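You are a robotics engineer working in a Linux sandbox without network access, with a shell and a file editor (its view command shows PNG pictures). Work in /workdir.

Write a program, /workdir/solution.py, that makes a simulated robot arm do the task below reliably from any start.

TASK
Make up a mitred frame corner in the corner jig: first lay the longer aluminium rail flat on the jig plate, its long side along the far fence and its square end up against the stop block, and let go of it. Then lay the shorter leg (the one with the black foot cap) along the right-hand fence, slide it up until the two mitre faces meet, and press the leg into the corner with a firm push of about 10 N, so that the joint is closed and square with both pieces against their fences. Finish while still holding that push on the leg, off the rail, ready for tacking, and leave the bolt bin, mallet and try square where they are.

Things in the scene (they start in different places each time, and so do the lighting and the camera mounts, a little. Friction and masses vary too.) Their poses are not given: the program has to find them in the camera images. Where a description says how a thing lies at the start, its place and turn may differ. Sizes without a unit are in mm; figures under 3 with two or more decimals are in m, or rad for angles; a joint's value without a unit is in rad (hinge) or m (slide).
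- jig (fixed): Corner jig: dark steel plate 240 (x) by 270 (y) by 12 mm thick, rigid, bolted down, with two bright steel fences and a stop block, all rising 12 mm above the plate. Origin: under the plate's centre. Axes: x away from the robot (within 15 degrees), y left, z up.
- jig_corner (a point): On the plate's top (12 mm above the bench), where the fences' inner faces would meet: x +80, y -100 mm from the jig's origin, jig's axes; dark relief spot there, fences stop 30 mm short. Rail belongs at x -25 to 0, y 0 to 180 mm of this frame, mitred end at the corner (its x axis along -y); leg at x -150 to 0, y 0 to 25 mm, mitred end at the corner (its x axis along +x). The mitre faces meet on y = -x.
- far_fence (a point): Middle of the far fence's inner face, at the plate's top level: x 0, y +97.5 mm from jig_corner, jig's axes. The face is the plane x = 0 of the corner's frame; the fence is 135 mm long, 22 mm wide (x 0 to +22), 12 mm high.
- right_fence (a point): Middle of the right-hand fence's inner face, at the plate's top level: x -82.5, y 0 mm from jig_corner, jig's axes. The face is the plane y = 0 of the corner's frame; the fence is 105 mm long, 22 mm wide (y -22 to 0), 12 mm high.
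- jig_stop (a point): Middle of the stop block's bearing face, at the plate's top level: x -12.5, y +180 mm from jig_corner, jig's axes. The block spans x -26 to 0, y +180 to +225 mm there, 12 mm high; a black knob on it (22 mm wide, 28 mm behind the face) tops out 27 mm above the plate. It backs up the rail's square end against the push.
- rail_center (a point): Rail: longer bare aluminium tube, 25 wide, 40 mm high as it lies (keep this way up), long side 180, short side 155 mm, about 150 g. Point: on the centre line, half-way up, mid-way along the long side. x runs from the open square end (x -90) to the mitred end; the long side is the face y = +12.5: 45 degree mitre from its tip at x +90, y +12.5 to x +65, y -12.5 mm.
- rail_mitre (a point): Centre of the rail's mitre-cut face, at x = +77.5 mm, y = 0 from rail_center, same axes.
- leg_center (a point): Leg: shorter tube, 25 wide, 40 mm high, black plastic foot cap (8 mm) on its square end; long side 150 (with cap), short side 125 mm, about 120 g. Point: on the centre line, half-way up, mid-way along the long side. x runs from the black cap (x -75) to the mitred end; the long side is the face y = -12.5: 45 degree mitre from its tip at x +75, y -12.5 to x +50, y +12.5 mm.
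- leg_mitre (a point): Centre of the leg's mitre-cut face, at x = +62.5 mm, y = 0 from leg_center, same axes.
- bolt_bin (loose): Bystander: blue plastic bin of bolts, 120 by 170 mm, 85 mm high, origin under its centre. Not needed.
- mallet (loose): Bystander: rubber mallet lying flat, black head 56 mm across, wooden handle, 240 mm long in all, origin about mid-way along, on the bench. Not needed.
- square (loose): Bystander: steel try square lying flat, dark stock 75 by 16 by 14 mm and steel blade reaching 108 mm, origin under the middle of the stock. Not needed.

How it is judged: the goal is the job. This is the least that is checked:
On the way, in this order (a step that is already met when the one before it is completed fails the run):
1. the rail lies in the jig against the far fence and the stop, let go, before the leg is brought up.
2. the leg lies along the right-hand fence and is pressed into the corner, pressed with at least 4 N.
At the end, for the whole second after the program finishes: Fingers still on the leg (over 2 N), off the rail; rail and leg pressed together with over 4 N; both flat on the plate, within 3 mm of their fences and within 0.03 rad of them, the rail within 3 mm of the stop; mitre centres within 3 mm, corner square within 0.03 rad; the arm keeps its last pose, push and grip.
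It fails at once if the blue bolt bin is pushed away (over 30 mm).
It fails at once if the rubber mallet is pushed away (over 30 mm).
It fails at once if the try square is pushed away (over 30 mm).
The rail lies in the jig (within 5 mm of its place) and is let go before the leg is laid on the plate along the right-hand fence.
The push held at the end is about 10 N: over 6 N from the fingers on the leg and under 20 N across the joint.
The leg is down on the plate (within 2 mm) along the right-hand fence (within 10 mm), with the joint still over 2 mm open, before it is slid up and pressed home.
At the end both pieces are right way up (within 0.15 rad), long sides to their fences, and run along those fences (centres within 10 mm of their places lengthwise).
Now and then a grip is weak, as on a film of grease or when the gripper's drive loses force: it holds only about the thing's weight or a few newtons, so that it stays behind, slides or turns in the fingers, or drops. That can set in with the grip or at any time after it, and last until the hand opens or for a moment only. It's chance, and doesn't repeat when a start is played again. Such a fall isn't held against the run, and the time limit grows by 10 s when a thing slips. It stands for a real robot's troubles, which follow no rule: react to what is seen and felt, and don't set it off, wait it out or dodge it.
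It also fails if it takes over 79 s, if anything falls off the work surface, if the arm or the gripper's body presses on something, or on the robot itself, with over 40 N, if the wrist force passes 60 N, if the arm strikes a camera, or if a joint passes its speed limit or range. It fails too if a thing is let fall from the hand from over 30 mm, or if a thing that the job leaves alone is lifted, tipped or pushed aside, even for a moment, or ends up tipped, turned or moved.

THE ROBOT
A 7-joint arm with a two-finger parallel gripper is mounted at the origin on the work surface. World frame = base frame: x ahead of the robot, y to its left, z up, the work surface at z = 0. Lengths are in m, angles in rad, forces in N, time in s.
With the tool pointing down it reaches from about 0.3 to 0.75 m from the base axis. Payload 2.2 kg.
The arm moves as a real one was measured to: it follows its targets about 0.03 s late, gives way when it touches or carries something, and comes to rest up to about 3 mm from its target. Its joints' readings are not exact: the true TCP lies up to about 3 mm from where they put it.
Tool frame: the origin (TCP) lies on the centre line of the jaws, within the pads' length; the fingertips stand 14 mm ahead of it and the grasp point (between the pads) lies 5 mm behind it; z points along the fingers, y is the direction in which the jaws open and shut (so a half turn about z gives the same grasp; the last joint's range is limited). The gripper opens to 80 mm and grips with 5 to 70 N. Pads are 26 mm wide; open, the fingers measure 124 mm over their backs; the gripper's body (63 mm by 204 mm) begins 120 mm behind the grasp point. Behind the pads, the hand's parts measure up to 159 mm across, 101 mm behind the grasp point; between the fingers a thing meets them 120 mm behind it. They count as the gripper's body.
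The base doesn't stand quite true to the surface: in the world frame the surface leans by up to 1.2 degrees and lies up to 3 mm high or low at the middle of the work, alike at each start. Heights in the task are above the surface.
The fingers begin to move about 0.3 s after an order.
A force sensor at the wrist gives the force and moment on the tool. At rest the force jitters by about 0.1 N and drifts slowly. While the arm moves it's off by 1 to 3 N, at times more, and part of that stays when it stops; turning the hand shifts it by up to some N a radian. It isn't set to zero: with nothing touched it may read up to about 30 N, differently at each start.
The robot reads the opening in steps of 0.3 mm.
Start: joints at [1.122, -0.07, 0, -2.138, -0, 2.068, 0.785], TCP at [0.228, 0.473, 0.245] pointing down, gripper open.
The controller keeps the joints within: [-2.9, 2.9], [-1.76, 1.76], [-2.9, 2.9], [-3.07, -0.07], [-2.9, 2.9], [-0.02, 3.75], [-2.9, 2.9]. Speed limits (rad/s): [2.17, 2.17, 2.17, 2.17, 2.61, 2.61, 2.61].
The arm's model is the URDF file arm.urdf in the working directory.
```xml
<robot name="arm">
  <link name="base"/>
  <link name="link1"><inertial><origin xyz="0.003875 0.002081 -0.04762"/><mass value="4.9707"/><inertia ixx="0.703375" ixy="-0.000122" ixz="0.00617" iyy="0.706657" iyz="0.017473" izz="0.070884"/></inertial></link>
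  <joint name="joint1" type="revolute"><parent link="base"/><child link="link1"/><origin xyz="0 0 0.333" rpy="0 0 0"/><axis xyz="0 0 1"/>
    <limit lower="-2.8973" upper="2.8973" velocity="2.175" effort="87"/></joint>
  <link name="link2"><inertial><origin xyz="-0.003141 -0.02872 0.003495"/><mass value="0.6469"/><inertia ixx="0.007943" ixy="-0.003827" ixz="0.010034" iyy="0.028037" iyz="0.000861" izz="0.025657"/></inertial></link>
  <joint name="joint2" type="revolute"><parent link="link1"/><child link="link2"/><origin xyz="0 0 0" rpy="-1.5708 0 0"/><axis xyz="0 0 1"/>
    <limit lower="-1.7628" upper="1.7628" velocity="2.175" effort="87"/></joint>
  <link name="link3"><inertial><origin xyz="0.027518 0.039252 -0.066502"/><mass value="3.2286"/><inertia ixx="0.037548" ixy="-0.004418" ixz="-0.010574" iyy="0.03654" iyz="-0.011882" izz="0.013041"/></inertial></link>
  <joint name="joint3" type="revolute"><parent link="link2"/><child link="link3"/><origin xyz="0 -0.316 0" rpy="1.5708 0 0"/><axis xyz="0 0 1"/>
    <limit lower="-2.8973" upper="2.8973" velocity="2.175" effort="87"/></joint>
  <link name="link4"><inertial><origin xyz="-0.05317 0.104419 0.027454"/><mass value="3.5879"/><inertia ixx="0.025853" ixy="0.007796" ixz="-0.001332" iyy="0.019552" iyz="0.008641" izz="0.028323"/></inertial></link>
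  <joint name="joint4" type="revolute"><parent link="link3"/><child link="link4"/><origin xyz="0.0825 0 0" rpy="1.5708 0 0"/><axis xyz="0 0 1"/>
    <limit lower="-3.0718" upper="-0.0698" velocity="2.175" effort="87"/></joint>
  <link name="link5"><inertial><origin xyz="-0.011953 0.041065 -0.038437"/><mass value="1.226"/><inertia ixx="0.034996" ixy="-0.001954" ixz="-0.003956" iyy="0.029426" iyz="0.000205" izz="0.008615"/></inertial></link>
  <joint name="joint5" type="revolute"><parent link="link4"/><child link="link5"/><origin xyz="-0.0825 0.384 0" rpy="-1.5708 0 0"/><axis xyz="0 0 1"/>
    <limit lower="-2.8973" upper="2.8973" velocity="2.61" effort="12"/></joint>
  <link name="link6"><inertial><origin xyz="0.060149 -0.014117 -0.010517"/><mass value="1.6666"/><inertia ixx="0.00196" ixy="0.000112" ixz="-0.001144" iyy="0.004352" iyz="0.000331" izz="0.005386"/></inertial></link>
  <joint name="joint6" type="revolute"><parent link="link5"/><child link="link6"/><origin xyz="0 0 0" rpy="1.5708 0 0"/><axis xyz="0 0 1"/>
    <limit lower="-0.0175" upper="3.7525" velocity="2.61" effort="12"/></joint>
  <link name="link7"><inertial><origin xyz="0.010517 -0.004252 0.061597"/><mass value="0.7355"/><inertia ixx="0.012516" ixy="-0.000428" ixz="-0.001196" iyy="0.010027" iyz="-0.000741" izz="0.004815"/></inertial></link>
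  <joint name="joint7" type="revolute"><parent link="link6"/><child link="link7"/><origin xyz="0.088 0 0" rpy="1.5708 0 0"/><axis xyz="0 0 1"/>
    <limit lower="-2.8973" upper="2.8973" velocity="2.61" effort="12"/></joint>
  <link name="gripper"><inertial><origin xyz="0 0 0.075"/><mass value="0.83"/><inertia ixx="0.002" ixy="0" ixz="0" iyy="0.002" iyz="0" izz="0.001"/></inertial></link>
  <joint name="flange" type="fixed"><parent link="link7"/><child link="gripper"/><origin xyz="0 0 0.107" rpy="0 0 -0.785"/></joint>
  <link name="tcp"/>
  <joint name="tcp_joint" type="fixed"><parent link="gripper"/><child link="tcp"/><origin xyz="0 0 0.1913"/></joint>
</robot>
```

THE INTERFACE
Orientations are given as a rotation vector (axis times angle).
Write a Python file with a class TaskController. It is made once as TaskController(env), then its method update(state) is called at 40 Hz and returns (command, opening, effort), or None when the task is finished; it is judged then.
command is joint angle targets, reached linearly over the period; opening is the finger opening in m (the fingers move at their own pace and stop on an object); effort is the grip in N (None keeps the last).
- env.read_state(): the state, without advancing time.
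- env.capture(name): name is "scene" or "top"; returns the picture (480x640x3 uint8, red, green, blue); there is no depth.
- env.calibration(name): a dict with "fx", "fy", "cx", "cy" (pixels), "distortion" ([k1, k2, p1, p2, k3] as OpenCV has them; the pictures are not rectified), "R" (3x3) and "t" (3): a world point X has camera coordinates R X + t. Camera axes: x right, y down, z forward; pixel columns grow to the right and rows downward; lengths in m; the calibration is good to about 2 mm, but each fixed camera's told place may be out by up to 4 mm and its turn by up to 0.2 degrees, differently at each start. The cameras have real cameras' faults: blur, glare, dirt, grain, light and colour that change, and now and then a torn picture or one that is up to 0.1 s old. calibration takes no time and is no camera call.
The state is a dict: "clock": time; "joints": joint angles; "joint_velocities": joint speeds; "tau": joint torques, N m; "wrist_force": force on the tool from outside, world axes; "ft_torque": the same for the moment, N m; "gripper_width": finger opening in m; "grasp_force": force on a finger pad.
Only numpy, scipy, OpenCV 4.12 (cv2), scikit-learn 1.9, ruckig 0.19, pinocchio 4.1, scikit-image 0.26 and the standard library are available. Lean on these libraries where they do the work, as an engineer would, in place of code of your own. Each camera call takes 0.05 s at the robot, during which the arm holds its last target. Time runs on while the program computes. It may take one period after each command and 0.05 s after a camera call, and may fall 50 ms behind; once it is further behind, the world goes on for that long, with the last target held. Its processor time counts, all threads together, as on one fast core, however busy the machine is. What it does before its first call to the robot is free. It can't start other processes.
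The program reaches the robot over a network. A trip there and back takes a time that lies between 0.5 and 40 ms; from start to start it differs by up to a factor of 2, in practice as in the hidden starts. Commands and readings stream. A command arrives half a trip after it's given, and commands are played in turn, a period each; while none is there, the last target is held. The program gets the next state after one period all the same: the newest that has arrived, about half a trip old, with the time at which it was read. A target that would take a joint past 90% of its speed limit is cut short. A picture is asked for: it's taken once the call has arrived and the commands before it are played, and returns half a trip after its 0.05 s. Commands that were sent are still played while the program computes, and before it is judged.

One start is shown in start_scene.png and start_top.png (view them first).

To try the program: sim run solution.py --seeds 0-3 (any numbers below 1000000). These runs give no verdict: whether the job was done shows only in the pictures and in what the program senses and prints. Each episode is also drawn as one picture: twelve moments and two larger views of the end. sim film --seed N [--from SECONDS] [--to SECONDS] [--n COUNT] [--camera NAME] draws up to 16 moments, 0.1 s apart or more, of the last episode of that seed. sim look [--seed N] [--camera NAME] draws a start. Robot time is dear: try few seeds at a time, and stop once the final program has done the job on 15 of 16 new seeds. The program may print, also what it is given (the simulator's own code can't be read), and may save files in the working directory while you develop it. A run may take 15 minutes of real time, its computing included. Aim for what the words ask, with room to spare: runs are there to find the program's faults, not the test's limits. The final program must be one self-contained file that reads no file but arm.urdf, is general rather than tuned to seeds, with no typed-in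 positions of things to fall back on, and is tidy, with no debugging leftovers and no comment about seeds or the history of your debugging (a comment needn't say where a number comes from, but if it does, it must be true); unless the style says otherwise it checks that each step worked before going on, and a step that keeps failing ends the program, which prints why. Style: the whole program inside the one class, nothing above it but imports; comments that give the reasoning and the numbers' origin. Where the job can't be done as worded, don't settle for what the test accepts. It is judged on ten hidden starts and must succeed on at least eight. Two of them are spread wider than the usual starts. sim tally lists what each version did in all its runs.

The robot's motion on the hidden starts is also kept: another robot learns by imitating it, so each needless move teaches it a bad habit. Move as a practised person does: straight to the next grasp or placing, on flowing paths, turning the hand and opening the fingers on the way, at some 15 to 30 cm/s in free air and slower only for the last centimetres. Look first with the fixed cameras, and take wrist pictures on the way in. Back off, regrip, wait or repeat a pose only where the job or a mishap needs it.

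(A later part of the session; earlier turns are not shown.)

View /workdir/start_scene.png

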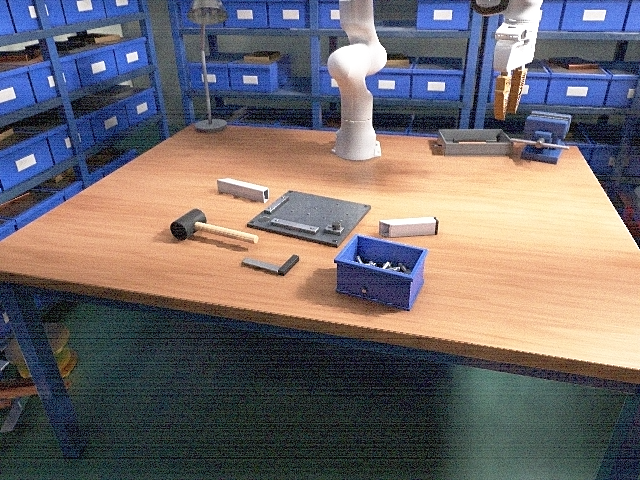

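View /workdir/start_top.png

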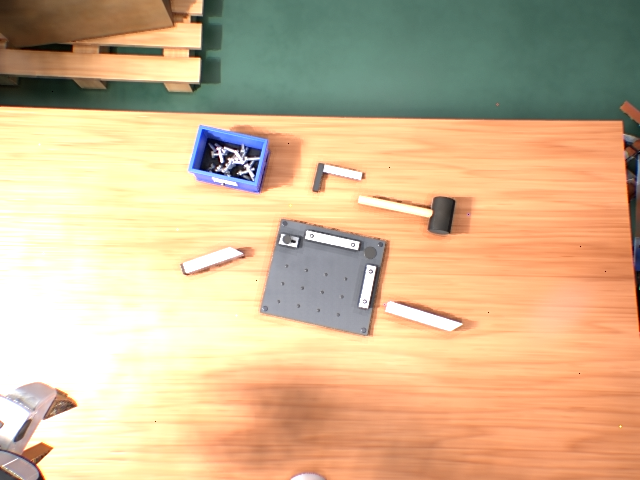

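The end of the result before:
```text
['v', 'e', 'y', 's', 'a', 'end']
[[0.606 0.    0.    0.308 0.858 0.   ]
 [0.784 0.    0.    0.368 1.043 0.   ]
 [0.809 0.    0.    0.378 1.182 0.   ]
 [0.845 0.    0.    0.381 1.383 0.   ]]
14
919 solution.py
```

```bash
cd /workdir; sed -n 1,430p solution.py
```

```bash
cd /workdir; awk 'length>120{print NR": "$0}' solution.py; sed -n 430,600p solution.py
```

```text
import itertools
from collections import deque
from types import SimpleNamespace

import cv2
import numpy as np
import pinocchio as pin
import ruckig
from scipy.optimize import least_squares


class TaskController:
    """Makes up a mitred corner: the cameras find the parts, touch seats them.

    A pose is (x, y, z, yaw) in the bench frame, whose z = 0 is the bench's
    surface. A tube's origin is under its centre; the jig's is on the bench
    under jig_corner. The job is a generator that yields once per period.
    """

    class Mishap(Exception):
        """A step did not work: make safe, look again and retry."""

    DT = 1 / 40
    TRIES = 5

    # The bench's lean is alike at each start. Plane through seven fingertip
    # touches (residual 0.2 mm): height at the base, slope in x, slope in y.
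    BENCH_PLANE = (-0.0013, -0.0040, 0.0041)

    # Sizes from the task.
    PLATE_TOP = 0.012
    TUBE_WIDTH = 0.025
    FINGERTIP = 0.014
    FINGER_THICKNESS = 0.022  # (124 mm over the backs - 80 mm opening) / 2
    SEAT = {"rail": (-0.0125, 0.090, PLATE_TOP, -np.pi / 2), "leg": (-0.075, 0.0125, PLATE_TOP, 0.0)}

    # TCP above a tube's underside: the pads cover its upper 21 mm and the
    # fingertips pass 7 mm over the 12 mm fences.
    GRASP_HEIGHT = 0.033
    OPENING = 0.056  # 15 mm spare on each side, for camera and arm errors
    GRIP = 45.0
    FINGER_DELAY = 0.3

    TRAVEL_SPEED = 0.28
    LIFT_SPEED = 0.18
    TURN_SPEED = 1.5  # with joint 1's share, under 90% of joint 7's limit
    LANDING_SPEED = 0.05
    LANDING_HEIGHT = 0.016  # feel the way down from above the fences' tops
    CLEARANCE = 0.014
    # How far from its expected place a contact may come: camera and arm errors
    # reach about 10 mm, and count twice when a tube is turned end for end.
    DOUBT = 0.020

    PUSH = 10.0
    HOLD_DOWN = 3.0  # keeps a tube flat for little friction
    HOLD_IN = 2.5  # keeps a tube on its fence
    CRASH = 12.0  # twice the largest jump that the wrist sensor showed in free air
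    # m/s per N. The arm was measured to give about 1.2 N/mm sideways and 2 to 4
    # N/mm vertically, so forces settle in about 0.25 s: slow enough for the
    # 0.1 s that commands and readings take.
    ADMITTANCE = np.array([0.0035, 0.0035, 0.0013])

    # Plan view of everything within reach, for coarse searches and clearances.
    CELL = 0.004
    GRID = np.stack(np.meshgrid(np.arange(0.10, 0.96, CELL), np.arange(-0.64, 0.64, CELL), indexing="ij"), -1)

    def __init__(self, env):
        self.env = env
        self.model = pin.buildModelFromUrdf("arm.urdf")
        self.data = self.model.createData()
        self.tcp = self.model.getFrameId("tcp")
        height, slope_x, slope_y = self.BENCH_PLANE
        self.bench = pin.SE3(pin.exp3(np.array([slope_y, -slope_x, 0.0])), np.array([0.0, 0.0, height]))
        self._build_shapes()
        self.poses = {}
        self.shift = {}
        self.held = None
        self.grasp = None
        self.grip_width = None
        self.slipped = False
        self.slip_spot = None
        self.rail_seated = False

        self.forces = deque(maxlen=24)
        self._sense(env.read_state())
        self.joints = np.array(self.state["joints"], float)
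        self.target = self.hand.copy()
        self.stride = np.zeros(4)
        self.lean = np.zeros(3)
        self.tare = self.forces[-1]
        self.opening = self.state["gripper_width"]
        self.job = self._job()

    def update(self, state):
        self._sense(state)
        try:
            next(self.job)
        except StopIteration:
            return None
        self.joints = self._inverse(self.target, self.joints)
        return self.joints.copy(), self.opening, self.GRIP

    # ------------------------------------------------------------------ the job

    def _job(self):
        for _ in range(self.TRIES):
            piece = "rail"
            try:
                if "leg" not in self.poses:
                    self._survey()
                if not self.rail_seated:
                    yield from self._fit_rail()
                piece = "leg"
                yield from self._fit_leg()
                print(f"Done: the corner is closed and held with {self._exerted()[0]:.1f} N.")
                return
            except self.Mishap as mishap:
                print(f"At {self.state['clock']:.1f} s, {piece}: {mishap}.")
            try:
                yield from self._recover(piece)
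            except self.Mishap as mishap:
                print(f"Stopped, no way to recover: {mishap}.")
                return
        print(f"Stopped: the job failed {self.TRIES} times.")

    def _fit_rail(self):
        # The rail comes down between the far fence, the stop and the end of the
        # right fence, which its mitre clears while the two gaps add up to under
        # 30 mm. The lengthwise error is the larger, so the stop gets more room,
        # and more again if the rail lands high.
        to_fence, to_stop = yield from self._bring("rail", [(0.0085, 0.0125), (0.009, 0.020)], (1, 1))
        yield from self._slide_to_fence(0, 1, to_fence)
        yield from self._slide_home(1, (self.HOLD_IN, 0, -self.HOLD_DOWN), to_stop, press=False)
        self.poses["rail"] = self._seat("rail")
        yield from self._release()
        self.rail_seated = True

    def _fit_leg(self):
        # With a 45 degree mitre the gap to the fence comes off the joint's gap:
        # 40 mm back leaves 31 mm, and the foot still on the plate.
        to_rail, to_fence = yield from self._bring("leg", [(0.040, 0.009), (0.046, 0.017)], (1, -1))
        yield from self._slide_to_fence(1, -1, to_fence)
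        yield from self._slide_home(0, (0, -self.HOLD_IN, -self.HOLD_DOWN), to_rail, press=True)

    def _bring(self, name, choices, towards):
        """Pick a tube up and lay it flat on the plate, short of its seat.

        `choices` are gaps in jig x and y, to be closed in the directions
        `towards`; the second serves if it lands on something. Returns those used.
        """
        places = [self._seat(name) - (*self._jig_axes()[:, :2] @ np.multiply(gaps, towards), 0) for gaps in choices]
        yield from self._pick(name, places[0])
        propped = min(abs(self.poses[name][2] - level) for level in (0, self.PLATE_TOP)) > 0.001
        for gaps, place in zip(choices, places):
            yield from self._carry(place, from_rest=place is places[0])
            early = yield from self._touch_down()
            askew = self.slipped or propped
            if early > 0.0035 and not askew:
                print(f"At {self.state['clock']:.1f} s, {name}: it touched down {early * 1000:.0f} mm too high.")
                continue
            if askew or not -0.0025 < early < 0.0015:
                # It has slid or tipped in the fingers; let go, it settles flat.
                yield from self._regrip(self.target, self._laid_height())
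            return gaps
        raise self.Mishap("it will not go down on the plate")

    def _pick(self, name, place):
        """Grip a tube so that the wrist can turn it to `place`."""
        self.grasp, self.opening = self._choose_grasp(name, place)
        goal = self._unwrapped(self._compose(self.poses[name], self.grasp))
        yield from self._close_on_arrival(self._plan(goal, self._finger_outline(self.opening), self.FINGERTIP))
        if name == "leg":
            # The arm is off the jig and has to wait for the fingers anyway.
            self._check_rail()
            yield
        yield from self._await_grip(name)
        self.grasp[2] = self.hand[2] - self.poses[name][2]

    def _carry(self, place, from_rest=False):
        """Take the held tube to just above `place`."""
        goal = self._unwrapped(self._compose(place, self.grasp))
        goal[2] += self.LANDING_HEIGHT
        outline = self._in_hand(self._outline(self.tubes[self.held]))
        start = self.target.copy()
        for _ in range(3):
            raised, lifting = 0.0, from_rest
            for pose in self._plan(goal, outline, self.grasp[2], self.LANDING_SPEED):
                lifting &= self.target[2] < start[2] + 0.015
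                if self.slipped and lifting:
                    break  # it has hardly left its place, so there is no need to look for it
                # After a slip it may hang lower by the pads' overlap. Lift only once
                # the grip is firm again, or the lift itself would shake it out.
                if self.slipped and self.state["grasp_force"] > 0.8 * self.GRIP:
                    raised = min(raised + 0.04 * self.DT, 0.016)
                yield from self._follow([pose + (0, 0, raised, 0)])
            else:
                return
            yield from self._regrip(start, start[2])
        raise self.Mishap("the grip keeps failing as it is lifted")

    def _laid_height(self):
        return self.PLATE_TOP + self.grasp[2]

    def _touch_down(self):
        """Lower to contact; return how far above the expected height that was."""
        height = self._laid_height()
        while self.hand[2] > height - 0.004:
            # The sensor's offset wanders in motion, so compare with a moment ago.
            self.tare = np.median(list(self.forces)[:-10], axis=0)
            if self._force()[2] > self.HOLD_DOWN:
                break
            self._check_grip()
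            self.target[2] -= self.DT * np.clip(3.5 * (self.target[2] - height), 0.014, self.LANDING_SPEED)
            yield
        return self.hand[2] - height

    def _slide_to_fence(self, axis, sign, gap):
        if (yield from self._slide(axis, sign, (0, 0, -self.HOLD_DOWN), gap)) is None:
            raise self.Mishap("no fence was felt")

    def _slide_home(self, axis, hold, gap, press):
        """Slide along the fence to the end, and `press` there if asked.

        Only the pads' friction drives this, so a weak grip shows as a hand
        that moves on without the force rising. A fresh grip is the cure.
        """
        direction = self._jig_axes()[:, axis]
        start = self.hand[:3].copy()
        for attempt in range(3):
            done = (self.hand[:3] - start) @ direction
            travel = yield from self._slide(axis, 1, hold, gap - done)
            if attempt == 0 and travel is not None and travel < gap - self.DOUBT:
                raise self.Mishap(f"it was stopped {(gap - travel) * 1000:.0f} mm short")
            firm = travel is not None and (not press or (yield from self._press_joint()))
            if firm and abs(self.hand[2] - self._laid_height()) < 0.003:
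                return
            # Without a contact the tube may have stayed anywhere along the way.
            spot = start if travel is None else start + min(done + travel, gap) * direction
            yield from self._regrip(spot, self._laid_height())
        raise self.Mishap("it keeps slipping in the fingers")

    def _press_joint(self):
        """Build up the push until it stands steady; False if the grip gives way.

        The mitre wedges the leg into its fence and the rail into its corner.
        Without friction 10 N along the leg makes 14 N across the joint.
        """
        start = self.hand[:3].copy()
        direction = self._jig_axes()[:, 0]
        recent = deque(maxlen=16)
        for _ in range(round(3 / self.DT)):
            yield from self._comply((self.PUSH, -self.HOLD_IN, -self.HOLD_DOWN))
            recent.append((self._exerted()[0], (self.hand[:3] - start) @ direction))
            push, advance = np.array(recent).T
            if advance[-1] > 0.008:
                return False
            still = len(recent) == recent.maxlen and np.ptp(advance) < 0.0004
            if still and np.abs(push - self.PUSH).max() < 0.8 and np.linalg.norm(self.tilt) < 0.005:
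                return True
        return still and abs(push.mean() - self.PUSH) < 1.5

    def _recover(self, name):
        """Put down what is held, get out of the picture and find the piece again."""
        if name not in self.poses:
            yield
            return
        if self.held and self._holding():
            # The near half of the plate is flat, clear of the rail and a good backdrop.
            spare = self._compose(self.poses["jig"], (-0.135, 0.110, self.PLATE_TOP, self.SEAT[name][3]))
            for step in (self._carry(spare), self._touch_down()):
                try:
                    yield from step
                except self.Mishap as mishap:
                    print(f"While putting it down: {mishap}.")
        spots = [self.hand[:3], self.slip_spot if self.held and self.slipped else self.hand[:3]]
        yield from self._release()
        # Until it is seen, take it to be between the fingers, so that they rise clear.
        self.poses[name] = self._compose(self.hand, (*self._in_hand(np.zeros((1, 3)))[0], -self.grasp[3]))
        for radius, least in ((0.14, 1.0), (0.25, 0.6)):
            stand = self._standoff(spots, radius)
            yield from self._follow(self._plan(stand, self._finger_outline(self.opening), self.FINGERTIP), guarded=False)
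            views = self._look()
            found = self._find_again(views, name, least)
            if found:
                spots = [self.poses[name][:3]]
                # With an end behind the arm, its lengthwise place is a guess.
                if not self._mask(views[0], self._arm_hulls(self.joints))[self._mask(views[0], self._hulls(name))].any():
                    break
            yield
        if not found:
            raise self.Mishap(f"the {name} is nowhere to be seen")
        if name == "leg" and not self._rail_in_place(views):
            self.rail_seated = False
            if not self._find_again(views, "rail", 0.6):
                raise self.Mishap("the rail is nowhere to be seen")
        yield

    # ------------------------------------------------------- fingers and touch

    def _holding(self):
        # Under the full grip the pads give, and the 25 mm tube reads 22 to 23 mm.
        return 0.018 < self.state["gripper_width"] < 0.029

    def _check_grip(self):
        if not self.held:
            return
        if not self.slipped:
            # The pads read a smaller width once the tube has slid towards their tips.
            narrowed = self.state["gripper_width"] < self.grip_width - 0.0011
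            self.slipped = narrowed or self.state["grasp_force"] < 0.6 * self.GRIP
            self.slip_spot = self.hand[:3]
        if not self._holding():
            raise self.Mishap("it has slipped out of the fingers")

    def _await_grip(self, name):
        widths = deque([self.state["gripper_width"]], maxlen=4)
        for _ in range(round(1.2 / self.DT)):
            yield
            widths.append(self.state["gripper_width"])
            if self._holding() and len(widths) == widths.maxlen and np.ptp(widths) < 0.0007:
                self.held, self.slipped, self.grip_width = name, False, widths[-1]
                return
        raise self.Mishap(f"the fingers closed to {widths[-1] * 1000:.0f} mm, not on its 25 mm width")

    def _release(self):
        """Open, and use the fingers' delay to unload the arm, which would else spring."""
        self.held = None
        self.opening = max(self.OPENING, self.state["gripper_width"])
        ticks = round(self.FINGER_DELAY / self.DT)
        strain, lean = self.target[:3] - self.hand[:3], self.lean.copy()
        for tick in range(round(1.2 / self.DT)):
            if tick < ticks:
                self.target[:3] -= strain / ticks
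                self.lean -= lean / ticks
            elif self.state["gripper_width"] > self.TUBE_WIDTH + 0.008:
                return
            yield
        raise self.Mishap("the fingers do not open")

    def _regrip(self, spot, height):
        """Let the tube lie and grip it afresh, lengthwise at `spot`, with the TCP at `height`."""
        print(f"At {self.state['clock']:.1f} s, {self.held}: the grip is in doubt; gripping afresh.")
        name = self.held
        yield from self._release()
        lengthwise = np.array([np.cos(self.target[3]), np.sin(self.target[3]), 0, 0])
        move = lengthwise * ((spot[:2] - self.target[:2]) @ lengthwise[:2])
        move[2] = height - self.target[2]
        path = self.target + np.outer(self._profile(np.linalg.norm(move), self.LIFT_SPEED), move)
        yield from self._close_on_arrival(path)
        self.tare = np.median(list(self.forces)[-4:], axis=0)
        yield from self._await_grip(name)

    def _close_on_arrival(self, path):
        """Ordered early, the fingers start to close just as the hand arrives."""
        lead = round(self.FINGER_DELAY / self.DT)
        yield from self._follow(path[:-lead])
        self.opening = 0.0
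        yield from self._follow(path[-lead:])

    def _slide(self, axis, sign, hold, gap):
        """Move along a jig axis, keeping the forces `hold` on the others.

        Returns the distance to the contact, or None if there is none even well
        past the expected `gap`.
        """
        direction = sign * self._jig_axes()[:, axis]
        start = self.hand[:3].copy()
        speed = 0.0
        while (travel := (self.hand[:3] - start) @ direction) < gap + self.DOUBT:
            # Friction on plate and fence grows with the forces that hold it there.
            force = self._exerted()
            if sign * force[axis] > 3.5 + 0.4 * np.abs(np.delete(force, axis)).sum():
                return travel
            speed = min(speed + 0.3 * self.DT, 0.06 if travel < gap - 0.016 else 0.022)
            yield from self._comply(hold, axis, sign * speed)
        return None

    def _comply(self, wanted, axis=None, speed=0.0):
        """One period of force control in jig axes; a zero in `wanted` holds position."""
        self._check_grip()
        if np.linalg.norm(self._force()) > 3 * self.PUSH:
            raise self.Mishap("it has jammed")
        wanted = np.array(wanted, float)
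        velocity = np.clip(self.ADMITTANCE * (wanted - self._exerted()), -0.02, 0.02) * (wanted != 0)
        if axis is not None:
            velocity[axis] = speed
        self.target[:3] += self._jig_axes() @ velocity * self.DT
        # A 10 N push would tip the hand by a degree and lift the tube's tail.
        self.lean = np.clip(self.lean - 3 * self.DT * self.tilt, -0.03, 0.03)
        yield

    def _force(self):
        return (self.forces[-1] + self.forces[-2]) / 2 - self.tare

    def _exerted(self):
        """Force of the hand on the work, in jig axes."""
        return -self._force() @ self._jig_axes()

    # ------------------------------------------------------------------ motion

    def _sense(self, state):
        self.state = state
        tool = self._forward(np.asarray(state["joints"]))
        # The yaw is counted on past a half turn, as joints 1 and 7 count it.
        rough = state["joints"][0] - state["joints"][6] + np.pi / 4
        yaw = rough + self._wrap(np.arctan2(tool.rotation[1, 0], tool.rotation[0, 0]) - rough)
        self.hand = np.r_[tool.translation, yaw]
        self.tilt = np.cross((0, 0, -1), tool.rotation[:, 2])
        force = self.bench.rotation.T @ state["wrist_force"]
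        self.forces.extend([force] * (1 if self.forces else self.forces.maxlen))

    def _forward(self, joints):
        pin.framesForwardKinematics(self.model, self.data, joints)
        return self.bench.actInv(self.data.oMf[self.tcp])

    def _inverse(self, pose, joints, rounds=3):
        """Joints for the hand square to the bench, with joint 3 left at zero."""
        joints = joints.copy()
        free = [0, 1, 3, 4, 5, 6]
        goal = pin.SE3(pin.exp3(self.lean) @ pin.rpy.rpyToMatrix(np.pi, 0.0, pose[3]), pose[:3].copy())
        for _ in range(rounds):
            error = pin.log6(self._forward(joints).actInv(goal)).vector
            jacobian = pin.computeFrameJacobian(self.model, self.data, joints, self.tcp)[:, free]
            step = np.linalg.solve(jacobian.T @ jacobian + 1e-5 * np.eye(6), jacobian.T @ error)
            joints[free] += np.clip(step, -0.3, 0.3)
        return np.clip(joints, self.model.lowerPositionLimit + 0.02, self.model.upperPositionLimit - 0.02)

    def _wrist_angle(self, pose):
        """Joint 7 for a hand pose; the URDF turns the gripper by 45 degrees."""
        return self._wrap(np.arctan2(pose[1], pose[0]) - pose[3] + np.pi / 4)
```

```text
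281:             yield from self._follow(self._plan(stand, self._finger_outline(self.opening), self.FINGERTIP), guarded=False)
287:                 if not self._mask(views[0], self._arm_hulls(self.joints))[self._mask(views[0], self._hulls(name))].any():
451:             cost = turning + 200 * max(wrist - 2.8, 0) + 100 * blocked.mean() + 50 * abs(along) + (opening < self.OPENING)
510:             return np.r_[np.full(delay, first), values, np.full(descend + len(fallen), values[-1])][:descend + len(fallen)]
513:         path[:, 2] = top + padded(glide, max(start[2] - top, 0), set_off) - padded(below, climb, 0) - padded(fallen, 0, descend)
660:         (pose, right_way), (_, wrong_way) = (self._climb(score, seat + (0, 0, 0, flip), (0.003, 0.002, 0, 0.02), (3, 1, 1, 1))
663:         return right_way > max(0.97 * wrong_way, 0) and off_fence < 0.0035 and off_stop < 0.005 and abs(pose[3] - seat[3]) < 0.04
700:         self.poses["bin"], _ = self._climb(self._scorer(views, self.shapes["bin"]), seed, (0.005, 0.005, 0, 0.07), (4, 2, 1, 1))
709:         top, scene = (np.pad(self._plan_view(view, np.log(view.red + 20), self.PLATE_TOP), 48, "edge") for view in views)
730:         self.poses["jig"], _ = self._climb(self._scorer(views, solids), (*fit.x, *by_top[2:]), (6e-4, 6e-4, 0, 0.004), (1, 1, 1))
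804:         upright = max((settled(self.tubes[name], self.poses[name] + (0, 0, 0, flip)) for flip in (0, np.pi)), key=lambda fit: fit[1])
815:         small = cv2.resize(np.clip(255 * view.warmth, 0, 255).astype(np.uint8), None, fx=0.25, fy=0.25, interpolation=cv2.INTER_AREA)
822:         metal[plate] = np.clip(np.minimum(2 * (view.light[plate] - dark) / (bright - dark) - 1, 2 * metal[plate] + 1), -1, 1)
846:         points = (pixels[:, first[edge], None] + step[:, :, None] * along[..., None].astype(np.float32)).reshape(len(pixels), -1, 2)
        return self._wrap(np.arctan2(pose[1], pose[0]) - pose[3] + np.pi / 4)

    def _unwrapped(self, pose):
        """The same hand pose, its yaw counted so that joint 7 stays in range."""
        return np.r_[pose[:3], np.arctan2(pose[1], pose[0]) + np.pi / 4 - self._wrist_angle(pose)]

    def _choose_grasp(self, name, place):
        """Hand pose in the tube's frame, and the opening to approach with.

        The centre of mass, 6 mm from the middle for the mitre's missing metal,
        is best: the tube hangs level even in a weak grip. Other spots and a
        narrower opening serve when something stands in the fingers' way.
        """
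        heights = self._heights(0.006, without=name)
        options = []
        for along, turn, opening in itertools.product((0, -0.02, 0.02, -0.04), (0, np.pi), (self.OPENING, 0.042)):
            grasp = np.array([along - 0.006, 0, self.GRASP_HEIGHT, turn])
            here, there = (self._unwrapped(self._compose(pose, grasp)) for pose in (self.poses[name], place))
            blocked = self._heights_at(heights, self._finger_outline(opening), here) > here[2] - self.FINGERTIP
            wrist = max(abs(self._wrist_angle(here)), abs(self._wrist_angle(there)))
            turning = 0.5 * abs(here[3] - self.target[3]) + abs(there[3] - here[3])
            cost = turning + 200 * max(wrist - 2.8, 0) + 100 * blocked.mean() + 50 * abs(along) + (opening < self.OPENING)
            options.append((cost, grasp, opening))
        return min(options, key=lambda option: option[0])[1:]

    def _standoff(self, spots, radius):
        """The nearest hand pose that leaves the top camera a view of `spots` and the rail's seat."""
        view = self._camera("top")
        ring = [(radius * np.cos(a), radius * np.sin(a), 0.0) for a in np.arange(0, 2 * np.pi, 0.5)]
        area = np.vstack([spot * (1, 1, 0) + ring for spot in spots])
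        wanted = self._mask(view, [area, self._corners("rail", self._seat("rail"))])
        options = []
        for bearing, reach in itertools.product(np.arange(-1.2, 1.21, 0.2), (0.36, 0.48)):
            wrist = np.clip(self.joints[6], -2.5, 2.5)
            pose = np.array([reach * np.cos(bearing), reach * np.sin(bearing), 0.16, bearing + np.pi / 4 - wrist])
            joints = self._inverse(pose, np.r_[bearing, self.joints[1:6], wrist], 8)
            hidden = self._mask(view, self._arm_hulls(joints))[wanted].mean()
            options.append((10 * hidden + np.linalg.norm(pose[:2] - self.target[:2]), pose))
        return min(options, key=lambda option: option[0])[1]

    def _profile(self, distance, speed, end_speed=0.0):
        """Share of a jerk-limited move that is done after each period."""
        if distance < 1e-4:
            return np.ones(1)
        move = ruckig.InputParameter(1)
        move.target_position, move.target_velocity = [distance], [end_speed]
        # The arm rings with a period near 0.3 s; ramps that long do not excite it.
        move.max_velocity, move.max_acceleration, move.max_jerk = [speed], [0.75], [2.5]
        trajectory = ruckig.Trajectory(1)
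        ruckig.Ruckig(1).calculate(move, trajectory)
        times = np.linspace(0, trajectory.duration, int(np.ceil(trajectory.duration / self.DT)) + 1)[1:]
        return np.array([trajectory.at_time(t)[0][0] for t in times]) / distance

    def _plan(self, goal, outline, hang, end_speed=0.0):
        """One flowing arc: rise, travel and descent overlap as far as is safe.

        `outline` is the plan of what hangs lowest, `hang` below the TCP. The
        arc is no higher than its obstacles need, so a slip has little to fall.
        """
        start = self.target.copy()
        move = goal - start
        length = max(np.hypot(*move[:2]), abs(move[3]) * self.TRAVEL_SPEED / self.TURN_SPEED)
        share = self._profile(length, self.TRAVEL_SPEED)
        track = start + np.outer(share, move)
        reach = np.hypot(*track[:, :2].T)
        bow = max(min(0.32, reach[0], reach[-1]) - reach.min(), 0)  # stay off the arm's own base
        track[:, :2] *= (1 + bow * np.sin(np.pi * share) / reach)[:, None]

        floor = self._heights_at(self._heights(0.012, self.held), outline, track).max(1) + self.CLEARANCE + hang
        floor[np.minimum(share, 1 - share) * length < 0.002] = 0  # straight up and down is free
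        top = max(floor.max(), goal[2] + 0.02 * (end_speed > 0))
        glide = max(start[2] - top, 0) * (1 - share)
        climb, drop = max(top - start[2], 0), top - goal[2]
        below = climb * (1 - self._profile(climb, self.LIFT_SPEED))
        fallen = drop * self._profile(drop, self.LIFT_SPEED, end_speed)
        ticks, slack = np.arange(len(share)), top - floor + 1e-6
        set_off = max((np.searchsorted(-below, -slack) - ticks).max(), 0)
        descend = max((set_off + ticks - np.searchsorted(fallen, slack)).max() + 1, len(below))

        def padded(values, first, delay):
            return np.r_[np.full(delay, first), values, np.full(descend + len(fallen), values[-1])][:descend + len(fallen)]

        path = np.stack([padded(track[:, i], start[i], set_off) for i in range(4)], 1)
        path[:, 2] = top + padded(glide, max(start[2] - top, 0), set_off) - padded(below, climb, 0) - padded(fallen, 0, descend)
        return path

    def _follow(self, path, guarded=True):
        """Play a path through free air, minding the grip and the wrist force."""
        for pose in path:
            if self.held and not self._holding():
                yield from self._brake()
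            self._check_grip()
            if guarded and np.linalg.norm(self.forces[-1] - self.forces[-8]) > self.CRASH:
                self.target[:3] = self.hand[:3]
                raise self.Mishap("the hand met something on its way")
            self.stride, self.target = pose - self.target, pose.copy()
            yield

    def _brake(self):
        """Come to rest without a jerk, and without sinking onto what has fallen."""
        for share in np.linspace(0.9, 0.1, 9):
            self.target += share * np.maximum(self.stride, (-np.inf, -np.inf, 0, -np.inf))
            yield

    def _heights(self, margin, without=None):
        """Map of how high things stand on the bench, each grown by `margin`."""
        things = [(name, solid) for name in self.poses if name != without for solid in self.shapes[name]]
        heights = np.zeros(self.GRID.shape[:2], np.float32)
        placed = [self._place(solid.corners, self.poses[name]) for name, solid in things]
        placed.append(self._place(self.knob.corners, self.poses["jig"]))
        for corners in sorted(placed, key=lambda c: c[4, 2]):
            cells = np.round((corners[:4, :2] - self.GRID[0, 0]) / self.CELL).astype(np.int32)
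            cv2.fillConvexPoly(heights, cells[:, ::-1].copy(), corners[4, 2])
        size = 2 * round(margin / self.CELL) + 1
        return cv2.dilate(heights, cv2.getStructuringElement(cv2.MORPH_ELLIPSE, (size, size)))

    def _heights_at(self, heights, outline, poses):
        cells = np.round((self._place(outline, poses)[..., :2] - self.GRID[0, 0]) / self.CELL).astype(int)
        cells = np.clip(cells, 0, np.array(heights.shape) - 1)
        return heights[cells[..., 0], cells[..., 1]]

    def _finger_outline(self, opening):
        across = opening / 2 + np.linspace(0, self.FINGER_THICKNESS, 3)
        return np.array([(x, y, 0) for x in (-0.013, 0, 0.013) for y in (*across, *-across)])

    def _outline(self, solids):
        x = np.concatenate([solid.corners[:, 0] for solid in solids])
        return np.array([(u, y, 0) for u in np.linspace(x.min(), x.max(), 15) for y in (-0.0125, 0.0125)])

    def _in_hand(self, points):
        return self._place(points - self.grasp[:3], (0, 0, 0, -self.grasp[3]))

    # ---------------------------------------------------------------- geometry

    def _build_shapes(self):
        """Everything as four-sided prisms, in mm from the task's description."""

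        def box(x0, x1, y0, y1, *rest):
            return self._prism([(x0, y0), (x1, y0), (x1, y1), (x0, y1)], *rest)

        self.plate = box(-200, 40, -35, 235, 0, 12)
        self.fences = [box(*plan, 12, 24, 1) for plan in ((0, 22, 30, 165), (-135, -30, -22, 0), (-26, 0, 180, 225))]
        self.knob = box(-24, -2, 197, 219, 24, 39)
        self.tubes = {
            "rail": [self._prism([(-90, -12.5), (65, -12.5), (90, 12.5), (-90, 12.5)], 0, 40, 1)],
            "leg": [self._prism([(-67, -12.5), (75, -12.5), (50, 12.5), (-67, 12.5)], 0, 40, 1),
                    box(-75, -67, -12.5, 12.5, 0, 40, -1)],
        }
        self.toppled = {"rail": box(-84, 84, -20, 20, 0, 25, 1), "leg": box(-65, 65, -20, 20, 0, 25, 1)}
        # The mallet's origin is under its head, whose length and the handle's
        # thickness are read off the pictures.
        self.shapes = {
            "jig": [self.plate, *self.fences],
            "bin": [box(-60, 60, -85, 85, 0, 85)],
            "mallet": [box(-28, 28, -45, 45, 0, 56), box(28, 212, -12, 12, 10, 36)],
            **self.tubes,
        }

    @staticmethod
    def _prism(plan, bottom, top, tone=0):
        """`tone` is 1 if the top is brighter than its surroundings, -1 if darker."""
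        corners = np.array([(*point, z) for z in (bottom, top) for point in plan]) / 1000
        faces = [[4, 5, 6, 7], [3, 2, 1, 0]] + [[i, (i + 1) % 4, 4 + (i + 1) % 4, 4 + i] for i in range(4)]
        left = {(a, b): k for k, face in enumerate(faces) for a, b in zip(face, face[1:] + face[:1])}
        edges = [(a, b, k, left[b, a]) for (a, b), k in left.items() if k < left[b, a]]
        return SimpleNamespace(corners=corners, faces=np.array(faces), edges=np.array(edges), tone=tone)

    @staticmethod
    def _place(points, poses):
        """Local points in the bench frame, for one pose or many."""
        poses = np.asarray(poses)[..., None, :]
```

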